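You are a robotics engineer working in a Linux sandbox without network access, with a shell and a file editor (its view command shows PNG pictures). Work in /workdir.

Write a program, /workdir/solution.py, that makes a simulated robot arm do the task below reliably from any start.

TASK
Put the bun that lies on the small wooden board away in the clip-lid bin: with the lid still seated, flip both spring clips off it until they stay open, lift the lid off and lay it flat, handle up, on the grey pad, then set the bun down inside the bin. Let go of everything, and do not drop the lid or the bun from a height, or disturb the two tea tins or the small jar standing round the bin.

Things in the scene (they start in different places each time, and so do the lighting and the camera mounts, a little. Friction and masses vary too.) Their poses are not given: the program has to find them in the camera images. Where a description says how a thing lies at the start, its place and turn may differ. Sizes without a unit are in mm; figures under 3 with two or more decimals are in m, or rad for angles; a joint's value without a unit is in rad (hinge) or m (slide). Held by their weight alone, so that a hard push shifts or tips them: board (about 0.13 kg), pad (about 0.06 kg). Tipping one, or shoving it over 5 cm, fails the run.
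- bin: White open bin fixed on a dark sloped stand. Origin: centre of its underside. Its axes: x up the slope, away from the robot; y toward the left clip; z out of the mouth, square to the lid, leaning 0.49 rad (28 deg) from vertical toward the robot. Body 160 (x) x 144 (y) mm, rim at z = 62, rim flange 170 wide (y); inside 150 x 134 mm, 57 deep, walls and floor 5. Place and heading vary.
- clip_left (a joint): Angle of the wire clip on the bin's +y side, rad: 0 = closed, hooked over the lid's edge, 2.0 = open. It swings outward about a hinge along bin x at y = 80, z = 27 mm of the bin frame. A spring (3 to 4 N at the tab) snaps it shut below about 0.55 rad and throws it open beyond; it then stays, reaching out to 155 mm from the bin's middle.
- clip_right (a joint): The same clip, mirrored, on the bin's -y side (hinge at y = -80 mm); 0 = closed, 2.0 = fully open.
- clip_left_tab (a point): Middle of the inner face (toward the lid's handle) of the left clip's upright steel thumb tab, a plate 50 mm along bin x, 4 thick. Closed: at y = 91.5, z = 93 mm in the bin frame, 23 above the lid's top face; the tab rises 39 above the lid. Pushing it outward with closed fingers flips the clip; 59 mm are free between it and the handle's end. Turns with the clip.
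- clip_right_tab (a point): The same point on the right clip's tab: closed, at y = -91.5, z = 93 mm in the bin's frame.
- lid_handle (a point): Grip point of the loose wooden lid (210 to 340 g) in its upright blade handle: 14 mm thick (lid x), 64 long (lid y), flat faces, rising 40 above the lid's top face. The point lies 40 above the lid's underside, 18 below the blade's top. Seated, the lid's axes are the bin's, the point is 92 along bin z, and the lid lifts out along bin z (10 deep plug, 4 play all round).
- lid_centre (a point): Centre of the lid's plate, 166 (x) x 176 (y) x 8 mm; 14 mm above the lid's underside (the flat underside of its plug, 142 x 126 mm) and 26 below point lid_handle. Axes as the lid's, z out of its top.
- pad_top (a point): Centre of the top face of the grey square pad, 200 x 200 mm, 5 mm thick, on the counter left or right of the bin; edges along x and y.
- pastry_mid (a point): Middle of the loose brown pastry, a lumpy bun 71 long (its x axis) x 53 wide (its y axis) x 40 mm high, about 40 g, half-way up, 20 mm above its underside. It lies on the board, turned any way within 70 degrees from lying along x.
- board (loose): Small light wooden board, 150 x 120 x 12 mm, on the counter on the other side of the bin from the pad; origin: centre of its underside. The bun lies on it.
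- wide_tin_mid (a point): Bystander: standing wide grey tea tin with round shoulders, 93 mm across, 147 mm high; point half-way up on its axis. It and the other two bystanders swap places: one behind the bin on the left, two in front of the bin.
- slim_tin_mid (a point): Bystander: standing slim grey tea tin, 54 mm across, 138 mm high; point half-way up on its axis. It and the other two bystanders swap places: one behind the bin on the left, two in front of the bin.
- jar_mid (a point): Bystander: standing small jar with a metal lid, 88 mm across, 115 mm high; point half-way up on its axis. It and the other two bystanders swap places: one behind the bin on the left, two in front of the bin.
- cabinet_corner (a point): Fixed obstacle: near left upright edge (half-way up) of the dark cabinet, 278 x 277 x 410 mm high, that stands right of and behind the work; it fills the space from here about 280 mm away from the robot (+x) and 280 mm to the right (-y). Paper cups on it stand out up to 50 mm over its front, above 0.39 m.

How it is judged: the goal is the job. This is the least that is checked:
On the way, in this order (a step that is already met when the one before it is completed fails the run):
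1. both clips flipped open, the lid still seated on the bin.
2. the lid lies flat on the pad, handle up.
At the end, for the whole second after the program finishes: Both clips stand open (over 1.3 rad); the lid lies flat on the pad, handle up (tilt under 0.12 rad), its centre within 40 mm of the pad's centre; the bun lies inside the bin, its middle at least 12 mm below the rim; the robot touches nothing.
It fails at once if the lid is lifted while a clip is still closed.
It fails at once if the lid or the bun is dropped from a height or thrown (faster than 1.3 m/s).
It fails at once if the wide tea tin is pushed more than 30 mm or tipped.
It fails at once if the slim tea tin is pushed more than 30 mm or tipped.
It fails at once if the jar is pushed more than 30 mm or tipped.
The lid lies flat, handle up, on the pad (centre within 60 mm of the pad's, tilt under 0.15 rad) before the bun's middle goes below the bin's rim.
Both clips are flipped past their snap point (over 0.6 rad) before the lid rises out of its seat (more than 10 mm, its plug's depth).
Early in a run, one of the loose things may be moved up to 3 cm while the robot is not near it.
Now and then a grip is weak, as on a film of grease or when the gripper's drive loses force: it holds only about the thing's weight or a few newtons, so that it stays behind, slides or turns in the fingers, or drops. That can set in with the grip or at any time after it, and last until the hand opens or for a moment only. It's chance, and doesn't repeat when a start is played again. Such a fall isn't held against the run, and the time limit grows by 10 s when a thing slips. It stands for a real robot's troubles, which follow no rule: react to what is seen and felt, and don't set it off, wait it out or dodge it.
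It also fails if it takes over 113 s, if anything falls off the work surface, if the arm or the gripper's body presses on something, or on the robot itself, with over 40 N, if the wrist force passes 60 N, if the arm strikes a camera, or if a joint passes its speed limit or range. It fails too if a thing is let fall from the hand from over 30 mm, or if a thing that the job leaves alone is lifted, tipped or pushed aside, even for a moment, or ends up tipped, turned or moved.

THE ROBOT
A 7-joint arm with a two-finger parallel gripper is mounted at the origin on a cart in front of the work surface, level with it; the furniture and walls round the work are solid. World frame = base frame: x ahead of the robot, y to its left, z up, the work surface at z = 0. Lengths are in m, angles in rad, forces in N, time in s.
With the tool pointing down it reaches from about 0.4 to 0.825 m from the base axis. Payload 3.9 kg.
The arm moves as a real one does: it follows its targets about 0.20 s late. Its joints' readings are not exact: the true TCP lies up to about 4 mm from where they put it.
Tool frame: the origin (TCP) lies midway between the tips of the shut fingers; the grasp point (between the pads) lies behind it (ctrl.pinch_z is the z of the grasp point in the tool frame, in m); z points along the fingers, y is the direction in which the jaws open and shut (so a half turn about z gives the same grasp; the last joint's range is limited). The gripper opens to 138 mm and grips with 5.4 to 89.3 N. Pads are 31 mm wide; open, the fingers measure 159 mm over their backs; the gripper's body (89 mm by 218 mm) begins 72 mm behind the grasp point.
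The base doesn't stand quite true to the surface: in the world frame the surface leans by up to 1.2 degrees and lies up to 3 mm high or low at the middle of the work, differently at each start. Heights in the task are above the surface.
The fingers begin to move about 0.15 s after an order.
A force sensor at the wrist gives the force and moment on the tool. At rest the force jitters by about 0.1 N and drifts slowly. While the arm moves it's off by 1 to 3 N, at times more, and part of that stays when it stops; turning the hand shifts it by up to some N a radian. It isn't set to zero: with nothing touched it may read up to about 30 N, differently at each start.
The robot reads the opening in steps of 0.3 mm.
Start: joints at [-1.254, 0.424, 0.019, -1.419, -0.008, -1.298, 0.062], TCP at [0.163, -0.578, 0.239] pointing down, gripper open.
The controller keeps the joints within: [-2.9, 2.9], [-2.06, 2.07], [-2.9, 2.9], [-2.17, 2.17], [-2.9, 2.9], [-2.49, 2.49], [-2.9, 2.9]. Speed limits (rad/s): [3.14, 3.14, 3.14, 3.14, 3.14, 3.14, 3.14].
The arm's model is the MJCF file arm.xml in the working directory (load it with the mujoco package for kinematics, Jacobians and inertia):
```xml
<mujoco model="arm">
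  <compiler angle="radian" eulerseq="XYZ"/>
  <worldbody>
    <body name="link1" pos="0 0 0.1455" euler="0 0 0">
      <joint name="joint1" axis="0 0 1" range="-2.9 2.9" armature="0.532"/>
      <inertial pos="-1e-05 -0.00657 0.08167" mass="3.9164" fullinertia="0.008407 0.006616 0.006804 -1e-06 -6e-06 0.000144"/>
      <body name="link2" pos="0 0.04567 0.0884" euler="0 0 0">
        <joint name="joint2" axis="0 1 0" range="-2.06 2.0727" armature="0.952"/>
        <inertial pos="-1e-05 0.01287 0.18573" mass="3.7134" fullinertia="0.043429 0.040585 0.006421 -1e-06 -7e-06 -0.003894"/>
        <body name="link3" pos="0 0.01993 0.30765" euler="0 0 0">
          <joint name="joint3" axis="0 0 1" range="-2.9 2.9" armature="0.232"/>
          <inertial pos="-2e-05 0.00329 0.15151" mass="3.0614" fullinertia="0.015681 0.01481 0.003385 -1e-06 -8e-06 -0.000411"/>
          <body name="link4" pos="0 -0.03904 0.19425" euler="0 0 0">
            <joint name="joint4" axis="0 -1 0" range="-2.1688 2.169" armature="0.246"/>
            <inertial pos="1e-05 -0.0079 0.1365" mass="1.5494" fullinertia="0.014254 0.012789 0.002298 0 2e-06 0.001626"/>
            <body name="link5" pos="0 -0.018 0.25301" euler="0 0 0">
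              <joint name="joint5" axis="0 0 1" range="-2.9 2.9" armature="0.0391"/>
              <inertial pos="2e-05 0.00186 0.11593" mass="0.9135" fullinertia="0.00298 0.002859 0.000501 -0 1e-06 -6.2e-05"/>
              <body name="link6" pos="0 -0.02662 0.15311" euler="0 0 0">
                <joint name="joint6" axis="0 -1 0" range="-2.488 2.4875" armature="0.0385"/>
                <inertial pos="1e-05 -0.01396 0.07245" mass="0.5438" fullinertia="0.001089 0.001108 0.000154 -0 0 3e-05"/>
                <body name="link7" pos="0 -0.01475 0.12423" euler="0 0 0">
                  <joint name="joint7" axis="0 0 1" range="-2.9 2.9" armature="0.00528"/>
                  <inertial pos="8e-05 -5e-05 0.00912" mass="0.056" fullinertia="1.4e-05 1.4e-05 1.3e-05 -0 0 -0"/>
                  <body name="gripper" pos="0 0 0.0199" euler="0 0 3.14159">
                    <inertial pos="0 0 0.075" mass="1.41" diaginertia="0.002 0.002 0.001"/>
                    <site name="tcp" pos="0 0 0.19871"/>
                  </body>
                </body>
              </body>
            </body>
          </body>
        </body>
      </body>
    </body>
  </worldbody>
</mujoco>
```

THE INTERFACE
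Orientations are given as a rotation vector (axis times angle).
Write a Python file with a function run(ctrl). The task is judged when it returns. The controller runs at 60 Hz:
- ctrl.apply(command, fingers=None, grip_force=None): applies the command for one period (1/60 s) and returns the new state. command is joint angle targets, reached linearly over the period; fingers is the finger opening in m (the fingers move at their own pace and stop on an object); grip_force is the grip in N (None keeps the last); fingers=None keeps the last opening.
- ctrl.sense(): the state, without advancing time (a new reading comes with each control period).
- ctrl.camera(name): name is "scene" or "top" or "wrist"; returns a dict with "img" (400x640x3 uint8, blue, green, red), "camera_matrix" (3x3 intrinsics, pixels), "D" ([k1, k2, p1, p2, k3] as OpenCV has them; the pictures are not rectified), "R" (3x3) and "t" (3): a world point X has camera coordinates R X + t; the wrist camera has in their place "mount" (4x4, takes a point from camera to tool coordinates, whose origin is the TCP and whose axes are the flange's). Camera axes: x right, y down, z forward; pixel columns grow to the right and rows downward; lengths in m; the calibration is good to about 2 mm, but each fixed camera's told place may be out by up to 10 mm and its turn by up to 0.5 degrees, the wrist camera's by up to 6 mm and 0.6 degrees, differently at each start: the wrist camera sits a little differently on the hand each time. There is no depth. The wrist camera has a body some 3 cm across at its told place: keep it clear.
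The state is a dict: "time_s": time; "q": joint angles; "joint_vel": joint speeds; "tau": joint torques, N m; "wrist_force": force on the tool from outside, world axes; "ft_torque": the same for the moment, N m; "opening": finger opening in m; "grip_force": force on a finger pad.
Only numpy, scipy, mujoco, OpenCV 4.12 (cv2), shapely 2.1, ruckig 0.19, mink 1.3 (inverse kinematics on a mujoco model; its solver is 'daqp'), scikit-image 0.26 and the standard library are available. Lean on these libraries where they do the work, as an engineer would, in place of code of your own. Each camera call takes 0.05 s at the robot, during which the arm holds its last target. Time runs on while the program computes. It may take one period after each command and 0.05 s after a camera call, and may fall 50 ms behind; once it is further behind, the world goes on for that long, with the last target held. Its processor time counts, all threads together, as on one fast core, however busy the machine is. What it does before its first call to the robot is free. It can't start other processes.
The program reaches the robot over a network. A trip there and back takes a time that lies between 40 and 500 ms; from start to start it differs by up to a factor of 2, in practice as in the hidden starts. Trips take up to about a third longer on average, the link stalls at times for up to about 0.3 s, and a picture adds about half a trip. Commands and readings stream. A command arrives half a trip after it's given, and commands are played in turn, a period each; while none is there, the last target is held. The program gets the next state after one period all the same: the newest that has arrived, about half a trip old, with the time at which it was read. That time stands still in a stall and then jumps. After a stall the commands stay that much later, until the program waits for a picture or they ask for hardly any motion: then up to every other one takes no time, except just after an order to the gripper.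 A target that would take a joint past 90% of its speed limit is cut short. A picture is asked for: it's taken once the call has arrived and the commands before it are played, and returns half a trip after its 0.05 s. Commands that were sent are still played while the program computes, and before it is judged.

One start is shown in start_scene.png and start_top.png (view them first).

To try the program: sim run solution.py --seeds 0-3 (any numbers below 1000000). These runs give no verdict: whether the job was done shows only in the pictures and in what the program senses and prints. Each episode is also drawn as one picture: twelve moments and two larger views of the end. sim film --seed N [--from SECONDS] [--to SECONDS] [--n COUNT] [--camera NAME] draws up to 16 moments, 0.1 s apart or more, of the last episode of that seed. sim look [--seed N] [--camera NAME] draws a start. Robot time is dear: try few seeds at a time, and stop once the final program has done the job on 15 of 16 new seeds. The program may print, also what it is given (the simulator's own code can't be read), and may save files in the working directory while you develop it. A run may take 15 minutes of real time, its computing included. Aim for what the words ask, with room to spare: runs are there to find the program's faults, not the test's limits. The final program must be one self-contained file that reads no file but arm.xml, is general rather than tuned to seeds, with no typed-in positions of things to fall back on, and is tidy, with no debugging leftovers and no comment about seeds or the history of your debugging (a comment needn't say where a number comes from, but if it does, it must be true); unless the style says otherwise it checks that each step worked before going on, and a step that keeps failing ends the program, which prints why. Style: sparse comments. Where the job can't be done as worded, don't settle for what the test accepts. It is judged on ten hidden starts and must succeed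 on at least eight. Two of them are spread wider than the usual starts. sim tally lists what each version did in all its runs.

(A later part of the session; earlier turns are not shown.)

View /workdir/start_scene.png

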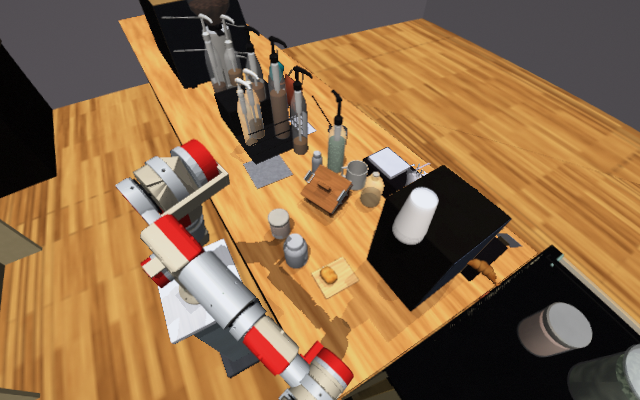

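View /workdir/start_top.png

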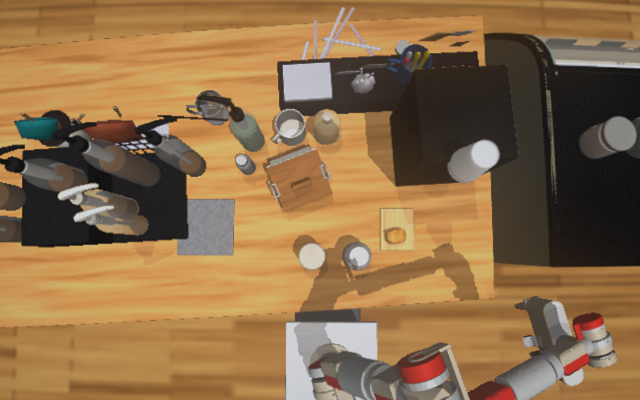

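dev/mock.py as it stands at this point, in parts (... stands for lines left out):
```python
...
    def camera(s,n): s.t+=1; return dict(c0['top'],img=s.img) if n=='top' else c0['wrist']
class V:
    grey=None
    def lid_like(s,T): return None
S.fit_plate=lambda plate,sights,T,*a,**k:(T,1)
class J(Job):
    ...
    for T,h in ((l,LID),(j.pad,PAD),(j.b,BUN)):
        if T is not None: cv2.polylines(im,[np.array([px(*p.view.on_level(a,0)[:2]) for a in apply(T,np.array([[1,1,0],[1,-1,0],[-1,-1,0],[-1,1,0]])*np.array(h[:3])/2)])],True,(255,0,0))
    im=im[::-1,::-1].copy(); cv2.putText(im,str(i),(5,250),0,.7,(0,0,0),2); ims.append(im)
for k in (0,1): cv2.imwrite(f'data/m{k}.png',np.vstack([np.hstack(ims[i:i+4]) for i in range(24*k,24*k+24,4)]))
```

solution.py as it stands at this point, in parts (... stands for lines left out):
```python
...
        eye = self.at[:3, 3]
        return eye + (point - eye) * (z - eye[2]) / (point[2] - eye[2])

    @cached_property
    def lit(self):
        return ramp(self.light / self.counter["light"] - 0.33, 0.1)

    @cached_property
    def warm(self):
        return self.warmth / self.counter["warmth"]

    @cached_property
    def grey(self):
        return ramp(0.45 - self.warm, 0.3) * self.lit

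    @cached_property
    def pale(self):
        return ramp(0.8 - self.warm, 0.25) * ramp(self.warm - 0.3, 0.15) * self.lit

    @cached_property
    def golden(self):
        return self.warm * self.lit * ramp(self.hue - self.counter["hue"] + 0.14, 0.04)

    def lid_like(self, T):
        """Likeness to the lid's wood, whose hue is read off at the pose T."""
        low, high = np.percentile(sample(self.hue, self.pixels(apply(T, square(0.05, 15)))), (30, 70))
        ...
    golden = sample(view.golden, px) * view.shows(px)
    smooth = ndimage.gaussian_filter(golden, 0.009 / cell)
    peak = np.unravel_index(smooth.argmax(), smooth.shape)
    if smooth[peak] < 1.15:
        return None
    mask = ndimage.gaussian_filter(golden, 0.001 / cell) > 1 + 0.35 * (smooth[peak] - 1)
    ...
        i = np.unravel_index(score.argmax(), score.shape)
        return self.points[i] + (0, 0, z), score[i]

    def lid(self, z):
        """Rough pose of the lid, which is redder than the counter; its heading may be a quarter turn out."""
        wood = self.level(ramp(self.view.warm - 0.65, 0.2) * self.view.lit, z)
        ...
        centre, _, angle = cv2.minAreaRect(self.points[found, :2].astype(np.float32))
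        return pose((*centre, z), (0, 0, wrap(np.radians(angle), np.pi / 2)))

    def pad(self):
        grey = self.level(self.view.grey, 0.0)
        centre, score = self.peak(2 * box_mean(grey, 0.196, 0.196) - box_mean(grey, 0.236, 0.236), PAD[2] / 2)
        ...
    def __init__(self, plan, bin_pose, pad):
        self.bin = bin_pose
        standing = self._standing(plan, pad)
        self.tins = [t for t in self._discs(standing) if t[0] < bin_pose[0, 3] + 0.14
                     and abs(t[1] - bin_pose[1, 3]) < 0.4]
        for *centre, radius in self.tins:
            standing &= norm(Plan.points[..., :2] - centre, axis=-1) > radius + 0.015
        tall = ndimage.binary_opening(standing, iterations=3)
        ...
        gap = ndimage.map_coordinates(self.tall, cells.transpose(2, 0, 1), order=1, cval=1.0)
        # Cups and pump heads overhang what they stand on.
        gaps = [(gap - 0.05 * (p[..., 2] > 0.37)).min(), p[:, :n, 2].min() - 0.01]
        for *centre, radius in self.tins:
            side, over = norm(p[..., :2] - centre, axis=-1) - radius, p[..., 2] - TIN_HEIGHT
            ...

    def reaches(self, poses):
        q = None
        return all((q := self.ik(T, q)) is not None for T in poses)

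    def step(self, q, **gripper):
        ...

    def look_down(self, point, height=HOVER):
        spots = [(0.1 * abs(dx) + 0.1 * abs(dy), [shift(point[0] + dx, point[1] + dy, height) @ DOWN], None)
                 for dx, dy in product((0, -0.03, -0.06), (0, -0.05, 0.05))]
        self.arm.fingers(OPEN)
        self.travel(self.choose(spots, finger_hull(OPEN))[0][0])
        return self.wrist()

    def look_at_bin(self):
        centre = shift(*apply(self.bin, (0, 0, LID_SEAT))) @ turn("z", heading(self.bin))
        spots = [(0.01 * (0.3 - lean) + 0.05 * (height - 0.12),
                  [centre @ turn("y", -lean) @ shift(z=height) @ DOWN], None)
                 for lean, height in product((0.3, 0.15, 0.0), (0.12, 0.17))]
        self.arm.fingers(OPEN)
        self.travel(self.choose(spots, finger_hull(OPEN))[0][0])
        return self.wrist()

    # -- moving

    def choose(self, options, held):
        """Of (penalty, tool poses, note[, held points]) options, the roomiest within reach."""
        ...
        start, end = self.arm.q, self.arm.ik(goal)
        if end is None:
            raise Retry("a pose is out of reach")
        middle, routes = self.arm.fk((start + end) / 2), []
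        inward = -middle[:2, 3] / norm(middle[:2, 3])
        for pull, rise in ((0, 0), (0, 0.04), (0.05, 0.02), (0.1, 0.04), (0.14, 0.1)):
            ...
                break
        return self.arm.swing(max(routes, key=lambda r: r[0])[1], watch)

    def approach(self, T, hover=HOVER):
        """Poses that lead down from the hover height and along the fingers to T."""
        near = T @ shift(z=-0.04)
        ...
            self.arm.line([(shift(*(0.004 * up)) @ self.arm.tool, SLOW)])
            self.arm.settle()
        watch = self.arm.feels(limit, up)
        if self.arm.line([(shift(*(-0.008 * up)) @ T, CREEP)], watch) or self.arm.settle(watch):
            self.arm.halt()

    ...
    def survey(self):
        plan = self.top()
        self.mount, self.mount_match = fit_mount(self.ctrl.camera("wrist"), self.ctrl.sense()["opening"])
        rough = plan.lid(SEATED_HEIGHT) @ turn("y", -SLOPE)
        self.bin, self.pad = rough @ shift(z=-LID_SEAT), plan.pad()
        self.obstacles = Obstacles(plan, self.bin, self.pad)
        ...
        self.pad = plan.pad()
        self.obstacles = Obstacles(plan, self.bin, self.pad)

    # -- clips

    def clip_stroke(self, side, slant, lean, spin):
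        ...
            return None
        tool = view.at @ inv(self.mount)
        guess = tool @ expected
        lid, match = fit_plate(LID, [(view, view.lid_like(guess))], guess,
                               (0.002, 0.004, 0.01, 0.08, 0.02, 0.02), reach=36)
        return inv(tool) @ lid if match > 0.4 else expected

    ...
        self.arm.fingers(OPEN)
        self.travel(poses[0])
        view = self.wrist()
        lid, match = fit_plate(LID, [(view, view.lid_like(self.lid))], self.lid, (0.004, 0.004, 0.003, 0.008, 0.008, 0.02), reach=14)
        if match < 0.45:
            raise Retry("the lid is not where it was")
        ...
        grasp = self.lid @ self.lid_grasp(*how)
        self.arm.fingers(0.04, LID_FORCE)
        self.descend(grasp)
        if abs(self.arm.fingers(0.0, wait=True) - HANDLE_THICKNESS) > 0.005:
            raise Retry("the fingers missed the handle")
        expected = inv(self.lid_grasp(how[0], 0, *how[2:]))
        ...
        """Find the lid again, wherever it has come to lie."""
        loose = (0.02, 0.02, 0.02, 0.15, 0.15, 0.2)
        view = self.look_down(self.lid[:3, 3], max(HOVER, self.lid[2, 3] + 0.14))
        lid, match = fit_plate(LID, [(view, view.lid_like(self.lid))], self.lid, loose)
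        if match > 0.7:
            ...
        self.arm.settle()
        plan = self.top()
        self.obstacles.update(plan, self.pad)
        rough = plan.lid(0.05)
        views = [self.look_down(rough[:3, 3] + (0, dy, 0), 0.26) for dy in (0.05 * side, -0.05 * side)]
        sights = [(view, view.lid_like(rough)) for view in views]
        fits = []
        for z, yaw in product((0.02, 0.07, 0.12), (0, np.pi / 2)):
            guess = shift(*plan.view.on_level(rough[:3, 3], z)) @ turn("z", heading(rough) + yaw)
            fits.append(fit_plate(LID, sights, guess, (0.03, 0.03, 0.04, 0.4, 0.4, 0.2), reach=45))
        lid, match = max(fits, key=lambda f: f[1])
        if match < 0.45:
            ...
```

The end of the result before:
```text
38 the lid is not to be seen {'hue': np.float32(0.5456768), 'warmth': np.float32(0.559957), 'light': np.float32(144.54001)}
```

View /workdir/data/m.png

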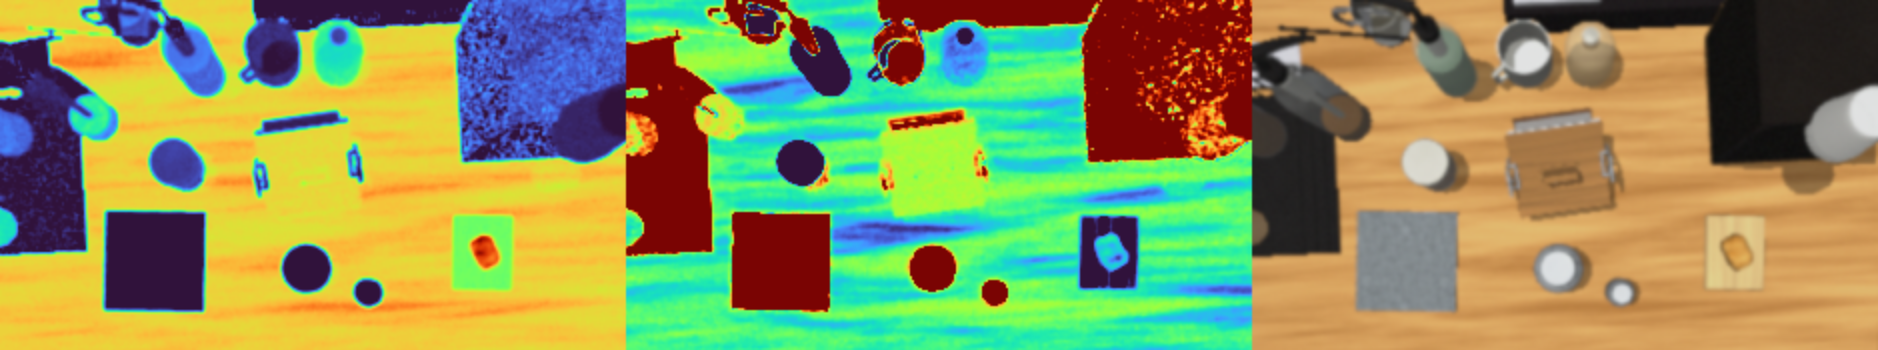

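```bash
cd /workdir; for s in $(seq 50 109); do sim look --seed $s --camera top >/dev/null; done; cat > dev/st.py <<'E'
import sys,pickle,glob; sys.path.insert(0,'.')
from solution import *
c=pickle.load(open(glob.glob('data/probe_*')[0],'rb'))['top']; S=np.eye(4);S[:3,:3]=c['R'];S[:3,3]=c['t']
bad=[];R=[]
for i in range(3,111):
    V=View(dict(c,img=cv2.imread(f'pics/look_{i}.png')),inv(S)); p=Plan(V)
    try:
        T=p.lid(.113); px=V.pixels(apply(T,square(.05,15))); pad=p.pad(); b=p.bun(.03); pb=V.pixels(b+square(.012,5)); pp=V.pixels(apply(pad,square(.05,9)))
        R.append((i,V.counter['hue']-np.median(sample(V.hue,px)),np.median(sample(V.warm,px)),np.median(sample(V.light,px))/V.counter['light'],np.median(sample(V.warm,pb)),V.counter['hue']-np.median(sample(V.hue,pb)),np.median(sample(V.warm,pp)),np.median(sample(V.light,pp))/V.counter['light']))
    except Exception as e: print(i,e); bad.append(i)
R=np.array(R); np.set_printoptions(precision=3,suppress=True,linewidth=150)
print('lid dhue, lid warm, lid light, bun warm, bun dhue, pad warm, pad light');print(np.percentile(R[:,1:],[0,5,25,50,75,95,100],axis=0)); 
w=R[np.argsort(R[:,1])[:5],0].astype(int).tolist(); wb=R[np.argsort(R[:,4])[:3],0].astype(int).tolist(); print(w,wb)
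ims=[cv2.resize(cv2.imread(f'pics/look_{i}.png')[100:310,150:490],None,fx=1.8,fy=1.8) for i in (bad+wb+w+w)[:9]]
cv2.imwrite('data/m.png',np.vstack([np.hstack(ims[i:i+3]) for i in (0,3,6)]))
E
python dev/st.py
```

View /workdir/data/m.png

```text
38 the lid is not to be seen
lid dhue, lid warm, lid light, bun warm, bun dhue, pad warm, pad light
[[ 0.048  0.739  0.596  1.171 -0.082 -0.227  0.658]
 [ 0.057  0.775  0.687  1.242 -0.061 -0.17   0.742]
 [ 0.071  0.818  0.736  1.274 -0.042 -0.128  0.934]
 [ 0.091  0.842  0.777  1.293 -0.031 -0.092  0.979]
 [ 0.104  0.87   0.812  1.313 -0.025 -0.069  1.019]
 [ 0.126  0.894  0.856  1.327 -0.017 -0.01   1.081]
 [ 0.134  0.902  0.906  1.366 -0.01   0.016  1.122]]
[82, 66, 27, 7, 61] [72, 24, 57]
```

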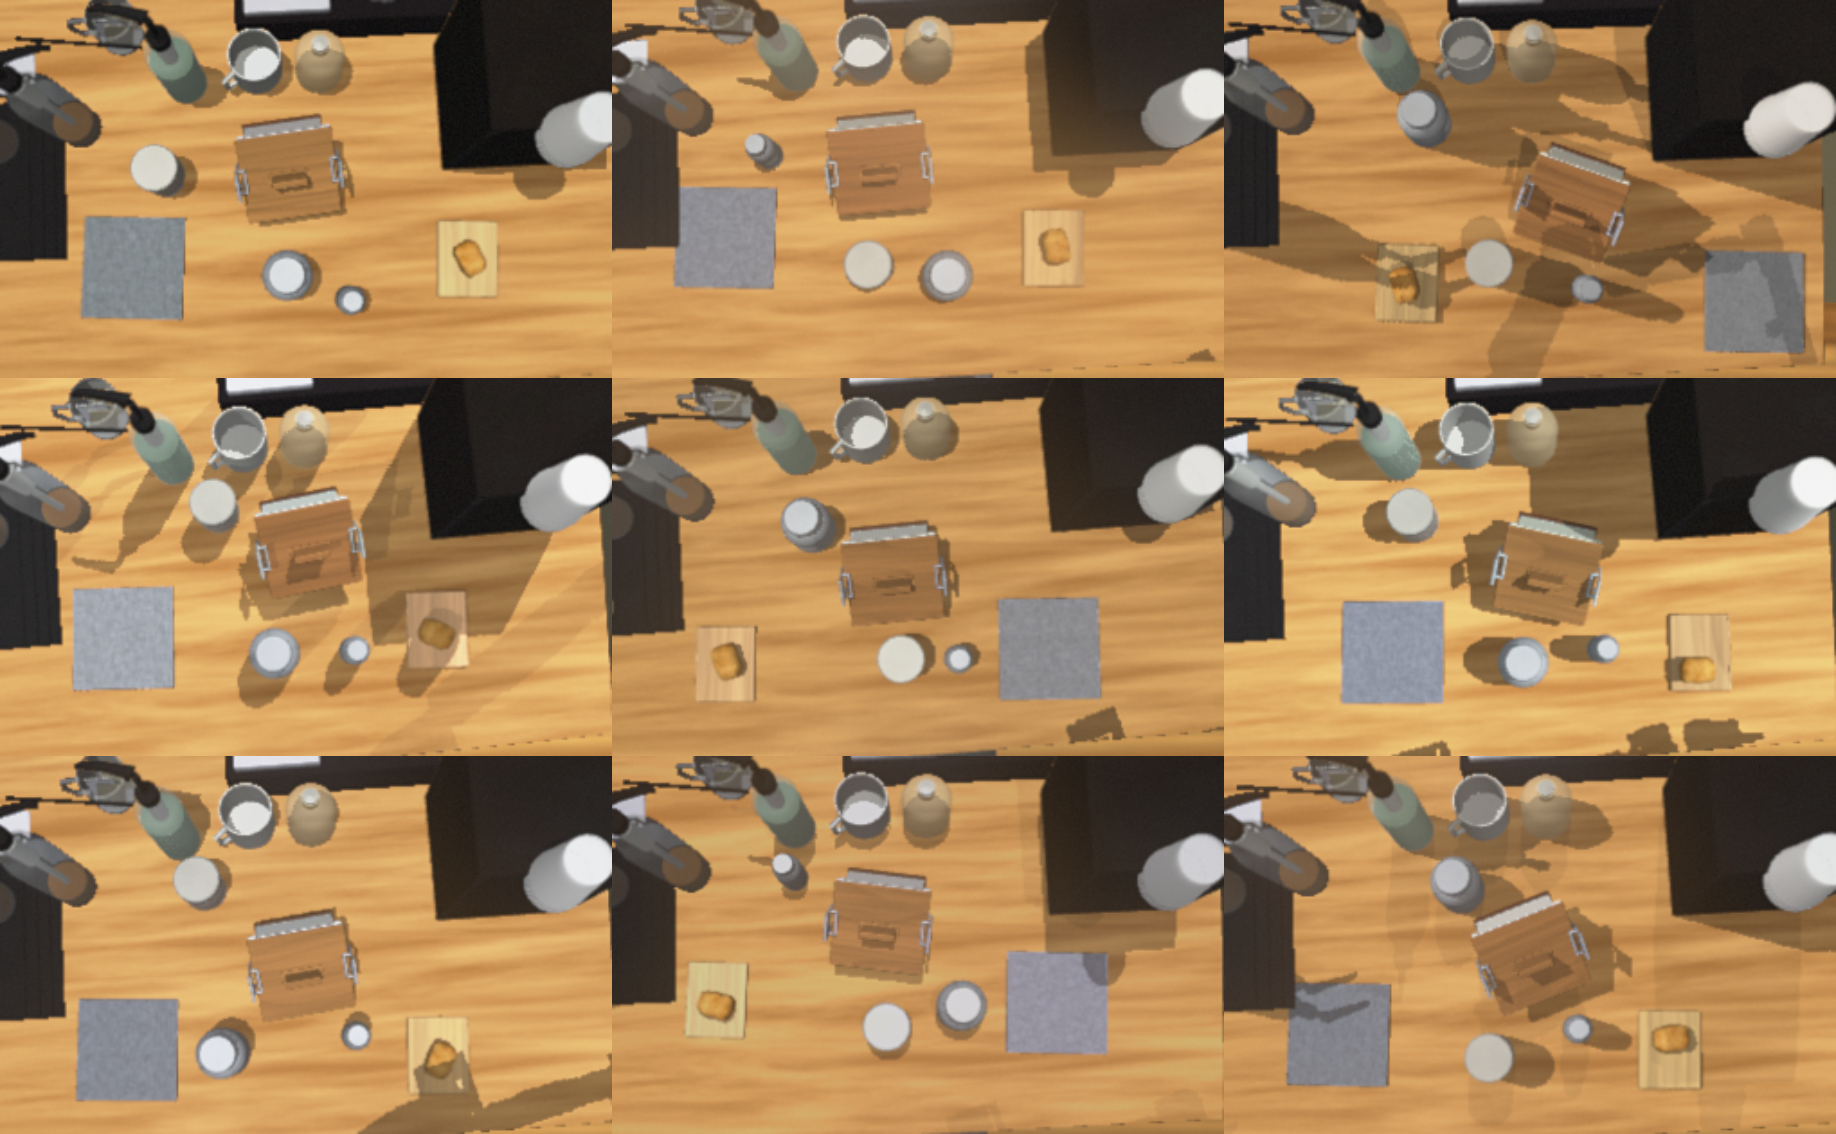

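```bash
cd /workdir; python - <<'E'
s=open('solution.py').read()
def rep(a,b,new):
    global s
    i=s.index(a); j=s.index(b,i); s=s[:i]+new+s[j:]
def sub(a,b):
    global s
    assert a in s,a
    s=s.replace(a,b)
rep("    def lid_like(self","def edge(",'''    @cached_property
    def redness(self):
        """Nought on the counter, whose dark grain is both redder and warmer; above nought on the lid."""
        return self.counter["hue"] - self.hue + 0.15 * (1 - self.warm)

    def lid_redness(self, T):
        return max(np.median(sample(self.redness, self.pixels(apply(T, square(0.05, 15))))), 0.05)

    def lid_like(self, level):
        like = ramp(self.redness - 0.55 * level, 0.9 * level) * ramp(level + 0.1 - self.redness, 0.05)
        return cv2.morphologyEx(like * ramp(self.warm - 0.55, 0.2), cv2.MORPH_OPEN, np.ones((5, 5)))


''')
rep("    def lid(self, z):","    def pad(self):",'''    def seated_lid(self):
        """Rough pose of the lid, from the two steel clips and the bin's white back wall round it."""
        grey = self.level(np.clip(0.8 - self.view.warm, 0, 0.7) * self.view.lit, SEATED_HEIGHT)
        thin = cv2.GaussianBlur(cv2.morphologyEx(grey, cv2.MORPH_TOPHAT, np.ones((9, 9))), (0, 0), 1.5)
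        wood = box_mean(ramp(0.15 - grey, 0.1), 0.108, 0.108)
        parts = [[(0.085, y) for y in (-0.05, 0, 0.05)],
                 *[[(x, side * 0.09) for x in (-0.022, 0.002)] for side in (1, -1)]]
        finds = []
        for yaw in np.arange(-0.75, 0.76, 0.05):
            score = wood ** 4
            for part in parts:
                cells = np.round(part @ turn("z", yaw)[:2, :2].T / CELL).astype(int)
                score = score * np.mean([np.roll(thin, -c, (0, 1)) for c in cells], 0)
            finds.append((*self.peak(score, SEATED_HEIGHT), yaw))
        centre, score, yaw = max(finds, key=lambda f: f[1])
        if score < 3e-4:
            raise Failed("the closed bin is not to be seen")
        return pose(centre, (0, 0, yaw)) @ turn("y", -SLOPE)

    def loose_lid(self, redness, z):
        """Rough pose of the lid lying anywhere; its heading may be a quarter turn out."""
        like = self.level(self.view.lid_like(redness) * self.view.lit, z)
        finds = []
        for yaw in np.arange(-0.75, 0.76, 0.1):
            extent = abs(apply(turn("z", -yaw), square(31 * CELL, 63))).max(-1)
            inside, rim = extent < 0.08, (extent > 0.09) & (extent < 0.105)
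            finds.append((*self.peak(cv2.filter2D(like, -1, inside / inside.sum() - 0.5 * rim / rim.sum()), z), yaw))
        centre, score, yaw = max(finds, key=lambda f: f[1])
        if score < 0.25:
            raise Failed("the lid is not to be seen")
        return pose(centre, (0, 0, yaw))

''')
rep("        self.tins = [t for t in","        for *centre, radius in self.tins:",'''        self.tins = sorted(self._discs(standing), key=lambda t: t[0] + 0.3 * abs(t[1] - bin_pose[1, 3]))[:3]
''')
sub("    if smooth[peak] < 1.15:","    if smooth[peak] < 1.08:")
sub('''        return all((q := self.ik(T, q)) is not None for T in poses)''','''        return all((q := self.ik(T, q)) is not None and abs(q[3]) < 2.11 and abs(q[6]) < 2.65 for T in poses)''')
sub("product((0, -0.03, -0.06), (0, -0.05, 0.05))]","product((0, -0.03, -0.06, 0.03), (0, -0.05, 0.05, -0.1, 0.1))]")
rep("        middle, routes =","    def approach(",'''        least = min(ROOM, self.obstacles.clearance([self.arm.tool, goal], held) - 0.003)
        routes = []
        for shares, pull, rise in [((), 0, 0), ((0.5,), 0, 0.04), ((0.5,), 0.06, 0.02), ((0.3, 0.7), 0.06, 0.02),
                                   ((0, 1), 0.06, 0.02), ((0, 0.5, 1), 0.11, 0.05)]:
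            stops = [start]
            for share in shares:
                q = start + share * (end - start)
                T = self.arm.fk(q)
                via = self.arm.ik(shift(*(-pull * T[:2, 3] / norm(T[:2, 3])), rise) @ T, q)
                stops += [] if via is None else [via]
            path = [start]
            for stop in [*stops[1:], end]:
                path += list(np.linspace(path[-1], stop, 2 + int(abs(stop - path[-1]).max() / 0.12))[1:])
            routes.append((self.obstacles.clearance([self.arm.fk(q) for q in path], held), path))
            if routes[-1][0] > least:
                break
        return self.arm.swing(max(routes, key=lambda r: r[0])[1], watch)

''')
rep("        rough = plan.lid(SEATED_HEIGHT)","    # -- clips",'''        rough = plan.seated_lid()
        self.top_redness = plan.view.lid_redness(rough)
        seen, match = fit_plate(LID, [(plan.view, plan.view.lid_like(self.top_redness))], rough,
                                (0.005, 0.005, 1e-4, 1e-4, 1e-4, 0.08), reach=8)
        seen = seen if match > 0.4 else rough
        self.bin, self.pad = seen @ shift(z=-LID_SEAT), plan.pad()
        self.obstacles = Obstacles(plan, self.bin, self.pad)
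        for attempt in range(ATTEMPTS):
            view = self.look_at_bin(0.025 * attempt)
            self.redness = view.lid_redness(seen)
            self.lid, match = self.fit_lid([view], seen, (0.02, 0.02, 0.01, 0.008, 0.008, 0.1))
            if match > 0.55 and self.mount_match > 0.7:
                break
        else:
            raise Failed("the wrist camera cannot make out the lid or the fingers")
        self.bin = self.lid @ shift(z=-LID_SEAT)

        # The lid, now well known, shows how far the top camera is out.
        self.top_offset = shift(*(self.lid[:3, 3] - plan.view.on_level(seen[:3, 3], self.lid[2, 3])))
        plan.view.at = self.top_offset @ plan.view.at
        self.pad = plan.pad()
        self.obstacles = Obstacles(plan, self.bin, self.pad)

''')
sub("    def look_at_bin(self):","    def look_at_bin(self, further=0.0):")
sub("shift(z=height) @ DOWN], None)\n                 for lean","shift(-0.01, 0, height + further) @ DOWN], None)\n                 for lean")
sub("    # -- moving\n",'''    def fit_lid(self, views, guess, spread, reach=30):
        return fit_plate(LID, [(view, view.lid_like(self.redness)) for view in views], guess, spread, reach)

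    # -- moving
''')
sub('''fit_plate(LID, [(view, view.lid_like(guess))], guess,
                               (0.002, 0.004, 0.01, 0.08, 0.02, 0.02), reach=36)''','''self.fit_lid([view], guess, (0.002, 0.004, 0.01, 0.08, 0.02, 0.02), reach=36)''')
sub("fit_plate(LID, [(view, view.lid_like(self.lid))], self.lid, ","self.fit_lid([view], self.lid, ")
sub("rough = plan.lid(0.05)","rough = plan.loose_lid(self.top_redness, 0.05)")
sub("        sights = [(view, view.lid_like(rough)) for view in views]\n","")
sub("fit_plate(LID, sights, guess, (0.03","self.fit_lid(views, guess, (0.03")
sub("HANDLE_THICKNESS) > 0.005","HANDLE_THICKNESS) > 0.007")
sub("shift(*(-0.008 * up))","shift(*(-0.012 * up))")
open('solution.py','w').write(s)
E
python - <<'E'
import sys,pickle,glob,time; sys.path.insert(0,'/workdir')
from solution import *
c=pickle.load(open(glob.glob('/workdir/data/probe_*')[0],'rb'))['top']; S=np.eye(4);S[:3,:3]=c['R'];S[:3,3]=c['t']
np.set_printoptions(precision=4,suppress=True,linewidth=150); R=[];ims=[]
pk=Plan.peak; sc=[]
def peak(s,a,z): r=pk(s,a,z); sc.append(r[1]); return r
Plan.peak=peak
for i in range(3,111):
    V=View(dict(c,img=cv2.imread(f'/workdir/pics/look_{i}.png')),inv(S)); p=Plan(V); sc.clear(); t=time.process_time()
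    r=p.seated_lid(); t=time.process_time()-t; s=max(sc); lv=V.lid_redness(r)
    T,m=fit_plate(LID,[(V,V.lid_like(lv))],r,(0.005, 0.005, 1e-4, 1e-4, 1e-4, 0.08),8); sc.clear(); L=p.loose_lid(lv,.113)
    w=(V.warm>.85)&(V.light>60)&(V.img[...,2]<250); w[:100]=0;w[300:]=0;w[:,480:]=0; k=np.polyfit(V.warm[w],V.hue[w],1)[0]
    R.append((i,s,lv,m,*(T[:2,3]-r[:2,3]),heading(T)-heading(r),max(sc),norm(L[:2,3]-T[:2,3]),wrap(heading(L)-heading(T),np.pi/2),t,k))
R=np.array(R); print('score level match dx dy dyaw loose d dyaw t k');print(np.percentile(R[:,1:],[0,5,50,95,100],axis=0)); print(R[np.argsort(R[:,3])[:4]])
E
sed -i 's/^    def lid_like(s,T): return None/    def lid_like(s,T): return None\n    def lid_redness(s,T): return .1/; s/range(3,51)/range(3,111)/; s/for k in (0,1)/for k in (0,1,2,3)/; s/data\/m{k}/data\/k{k}/' dev/mock.py; python dev/mock.py > data/mock.txt; grep -c . data/mock.txt; grep -E '!!!|^[a-z]|trav (-|[0-9] |1[0-4] )| -?[0-9]\[| -[0-9]+ | [0-9] [0-9]+ [0-9]+ \||\] [0-24-9] ' data/mock.txt
```

View /workdir/data/k1.png

```text
score level match dx dy dyaw loose d dyaw t k
[[ 0.0903  0.05    0.5    -0.011  -0.0064 -0.075   0.7192  0.0005 -0.0909  0.0271 -0.7439]
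 [ 0.1169  0.077   0.6364 -0.01   -0.0041 -0.0501  0.8036  0.0008 -0.0466  0.0287 -0.535 ]
 [ 0.167   0.1119  0.7614 -0.0077 -0.     -0.0026  0.8578  0.0024  0.0012  0.0316 -0.1651]
 [ 0.2069  0.1561  0.8182 -0.0054  0.0037  0.0588  0.8989  0.0045  0.0639  0.0522 -0.0232]
 [ 0.2476  0.1644  0.8295 -0.0041  0.0069  0.0682  0.9045  0.0054  0.0927  0.0613  0.0343]]
[[78.      0.1743  0.1644  0.5    -0.0063 -0.0027 -0.0457  0.842   0.0026 -0.0043  0.0331 -0.1565]
 [16.      0.1556  0.1288  0.5227 -0.0065  0.0017 -0.006   0.9003  0.0034  0.006   0.0501 -0.6621]
 [49.      0.1709  0.1559  0.5795 -0.0078  0.001  -0.0203  0.8466  0.0052 -0.0297  0.0301 -0.2315]
 [89.      0.1466  0.0869  0.5909 -0.0105 -0.0027 -0.0274  0.8289  0.0019  0.0274  0.0319 -0.0177]]
108
10 lid [0.648 0.038] 0.20 pad [ 0.448 -0.29 ] 3 109 36 109 61 26[0.   0.   0.   1.57] 89 61 44 12 26 | trav 12 t 57 cpu 0.4 q4 1.93 q7 2.08 v 1.80 
17 lid [0.66 0.01] -0.10 pad [ 0.52  -0.334] 3 92 31 92 31 35[0.   0.   0.   1.57] 29 31 75 64 26 | trav 4 t 59 cpu 0.4 q4 2.02 q7 2.19 v 1.80 
26 lid [ 0.516 -0.006] -0.15 pad [ 0.408 -0.286] 3 87 59 87 109 6[0.   0.16 0.3  1.57] 90 109 98 69 26 | trav 28 t 58 cpu 0.5 q4 2.09 q7 2.45 v 1.80 
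39 lid [0.588 0.078] 0.05 pad [0.436 0.438] 3 126 82 126 28 25[ 0.    0.08  0.   -1.57] 13 52 53 53 33 | trav 13 t 58 cpu 0.6 q4 2.09 q7 2.40 v 1.80 
56 lid [0.636 0.014] -0.20 pad [ 0.48  -0.378] 3 93 53 93 46 57[0.   0.   0.   1.57] 46 46 72 22 36 | trav 3 t 58 cpu 0.5 q4 2.10 q7 1.38 v 1.40 
60 lid [0.496 0.062] -0.10 pad [ 0.364 -0.314] 3 160 75 160 99 | trav 47 t 21 cpu 0.5 q4 2.08 q7 0.64 v 1.14 !!!! Failed('the next pose is out of reach')
76 lid [0.632 0.01 ] 0.15 pad [0.524 0.358] 3 53 48 53 74 56[ 0.    0.    0.   -1.57] 44 74 23 24 29 | trav -3 t 59 cpu 0.7 q4 2.09 q7 2.10 v 1.80 
79 lid [ 0.652 -0.042] 0.25 pad [0.512 0.278] 3 15 8 15 102 48[ 0.    0.    0.   -1.57] 60 102 36 27 38 | trav 7 t 59 cpu 0.6 q4 1.96 q7 2.30 v 1.80 
81 lid [0.532 0.09 ] 0.05 pad [ 0.356 -0.182] 3 95 72 95 91 21[0.   0.16 0.   1.57] | trav 29 t 27 cpu 0.6 q4 2.08 q7 1.26 v 1.13 !!!! Failed('the next pose is out of reach')
89 lid [0.476 0.018] 0.15 pad [ 0.348 -0.314] 3 95 68 95 87 23[0.01 0.16 0.3  1.57] 60 87 148 95 | trav 28 t 49 cpu 0.8 q4 2.11 q7 2.54 v 1.80 !!!! Failed('the next pose is out of reach')
108 lid [0.612 0.118] 0.15 pad [0.428 0.466] 3 117 70 117 42 22[ 0.    0.16  0.   -1.57] -16 30 60 52 34 | trav -16 t 58 cpu 0.6 q4 2.09 q7 2.44 v 1.80
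```

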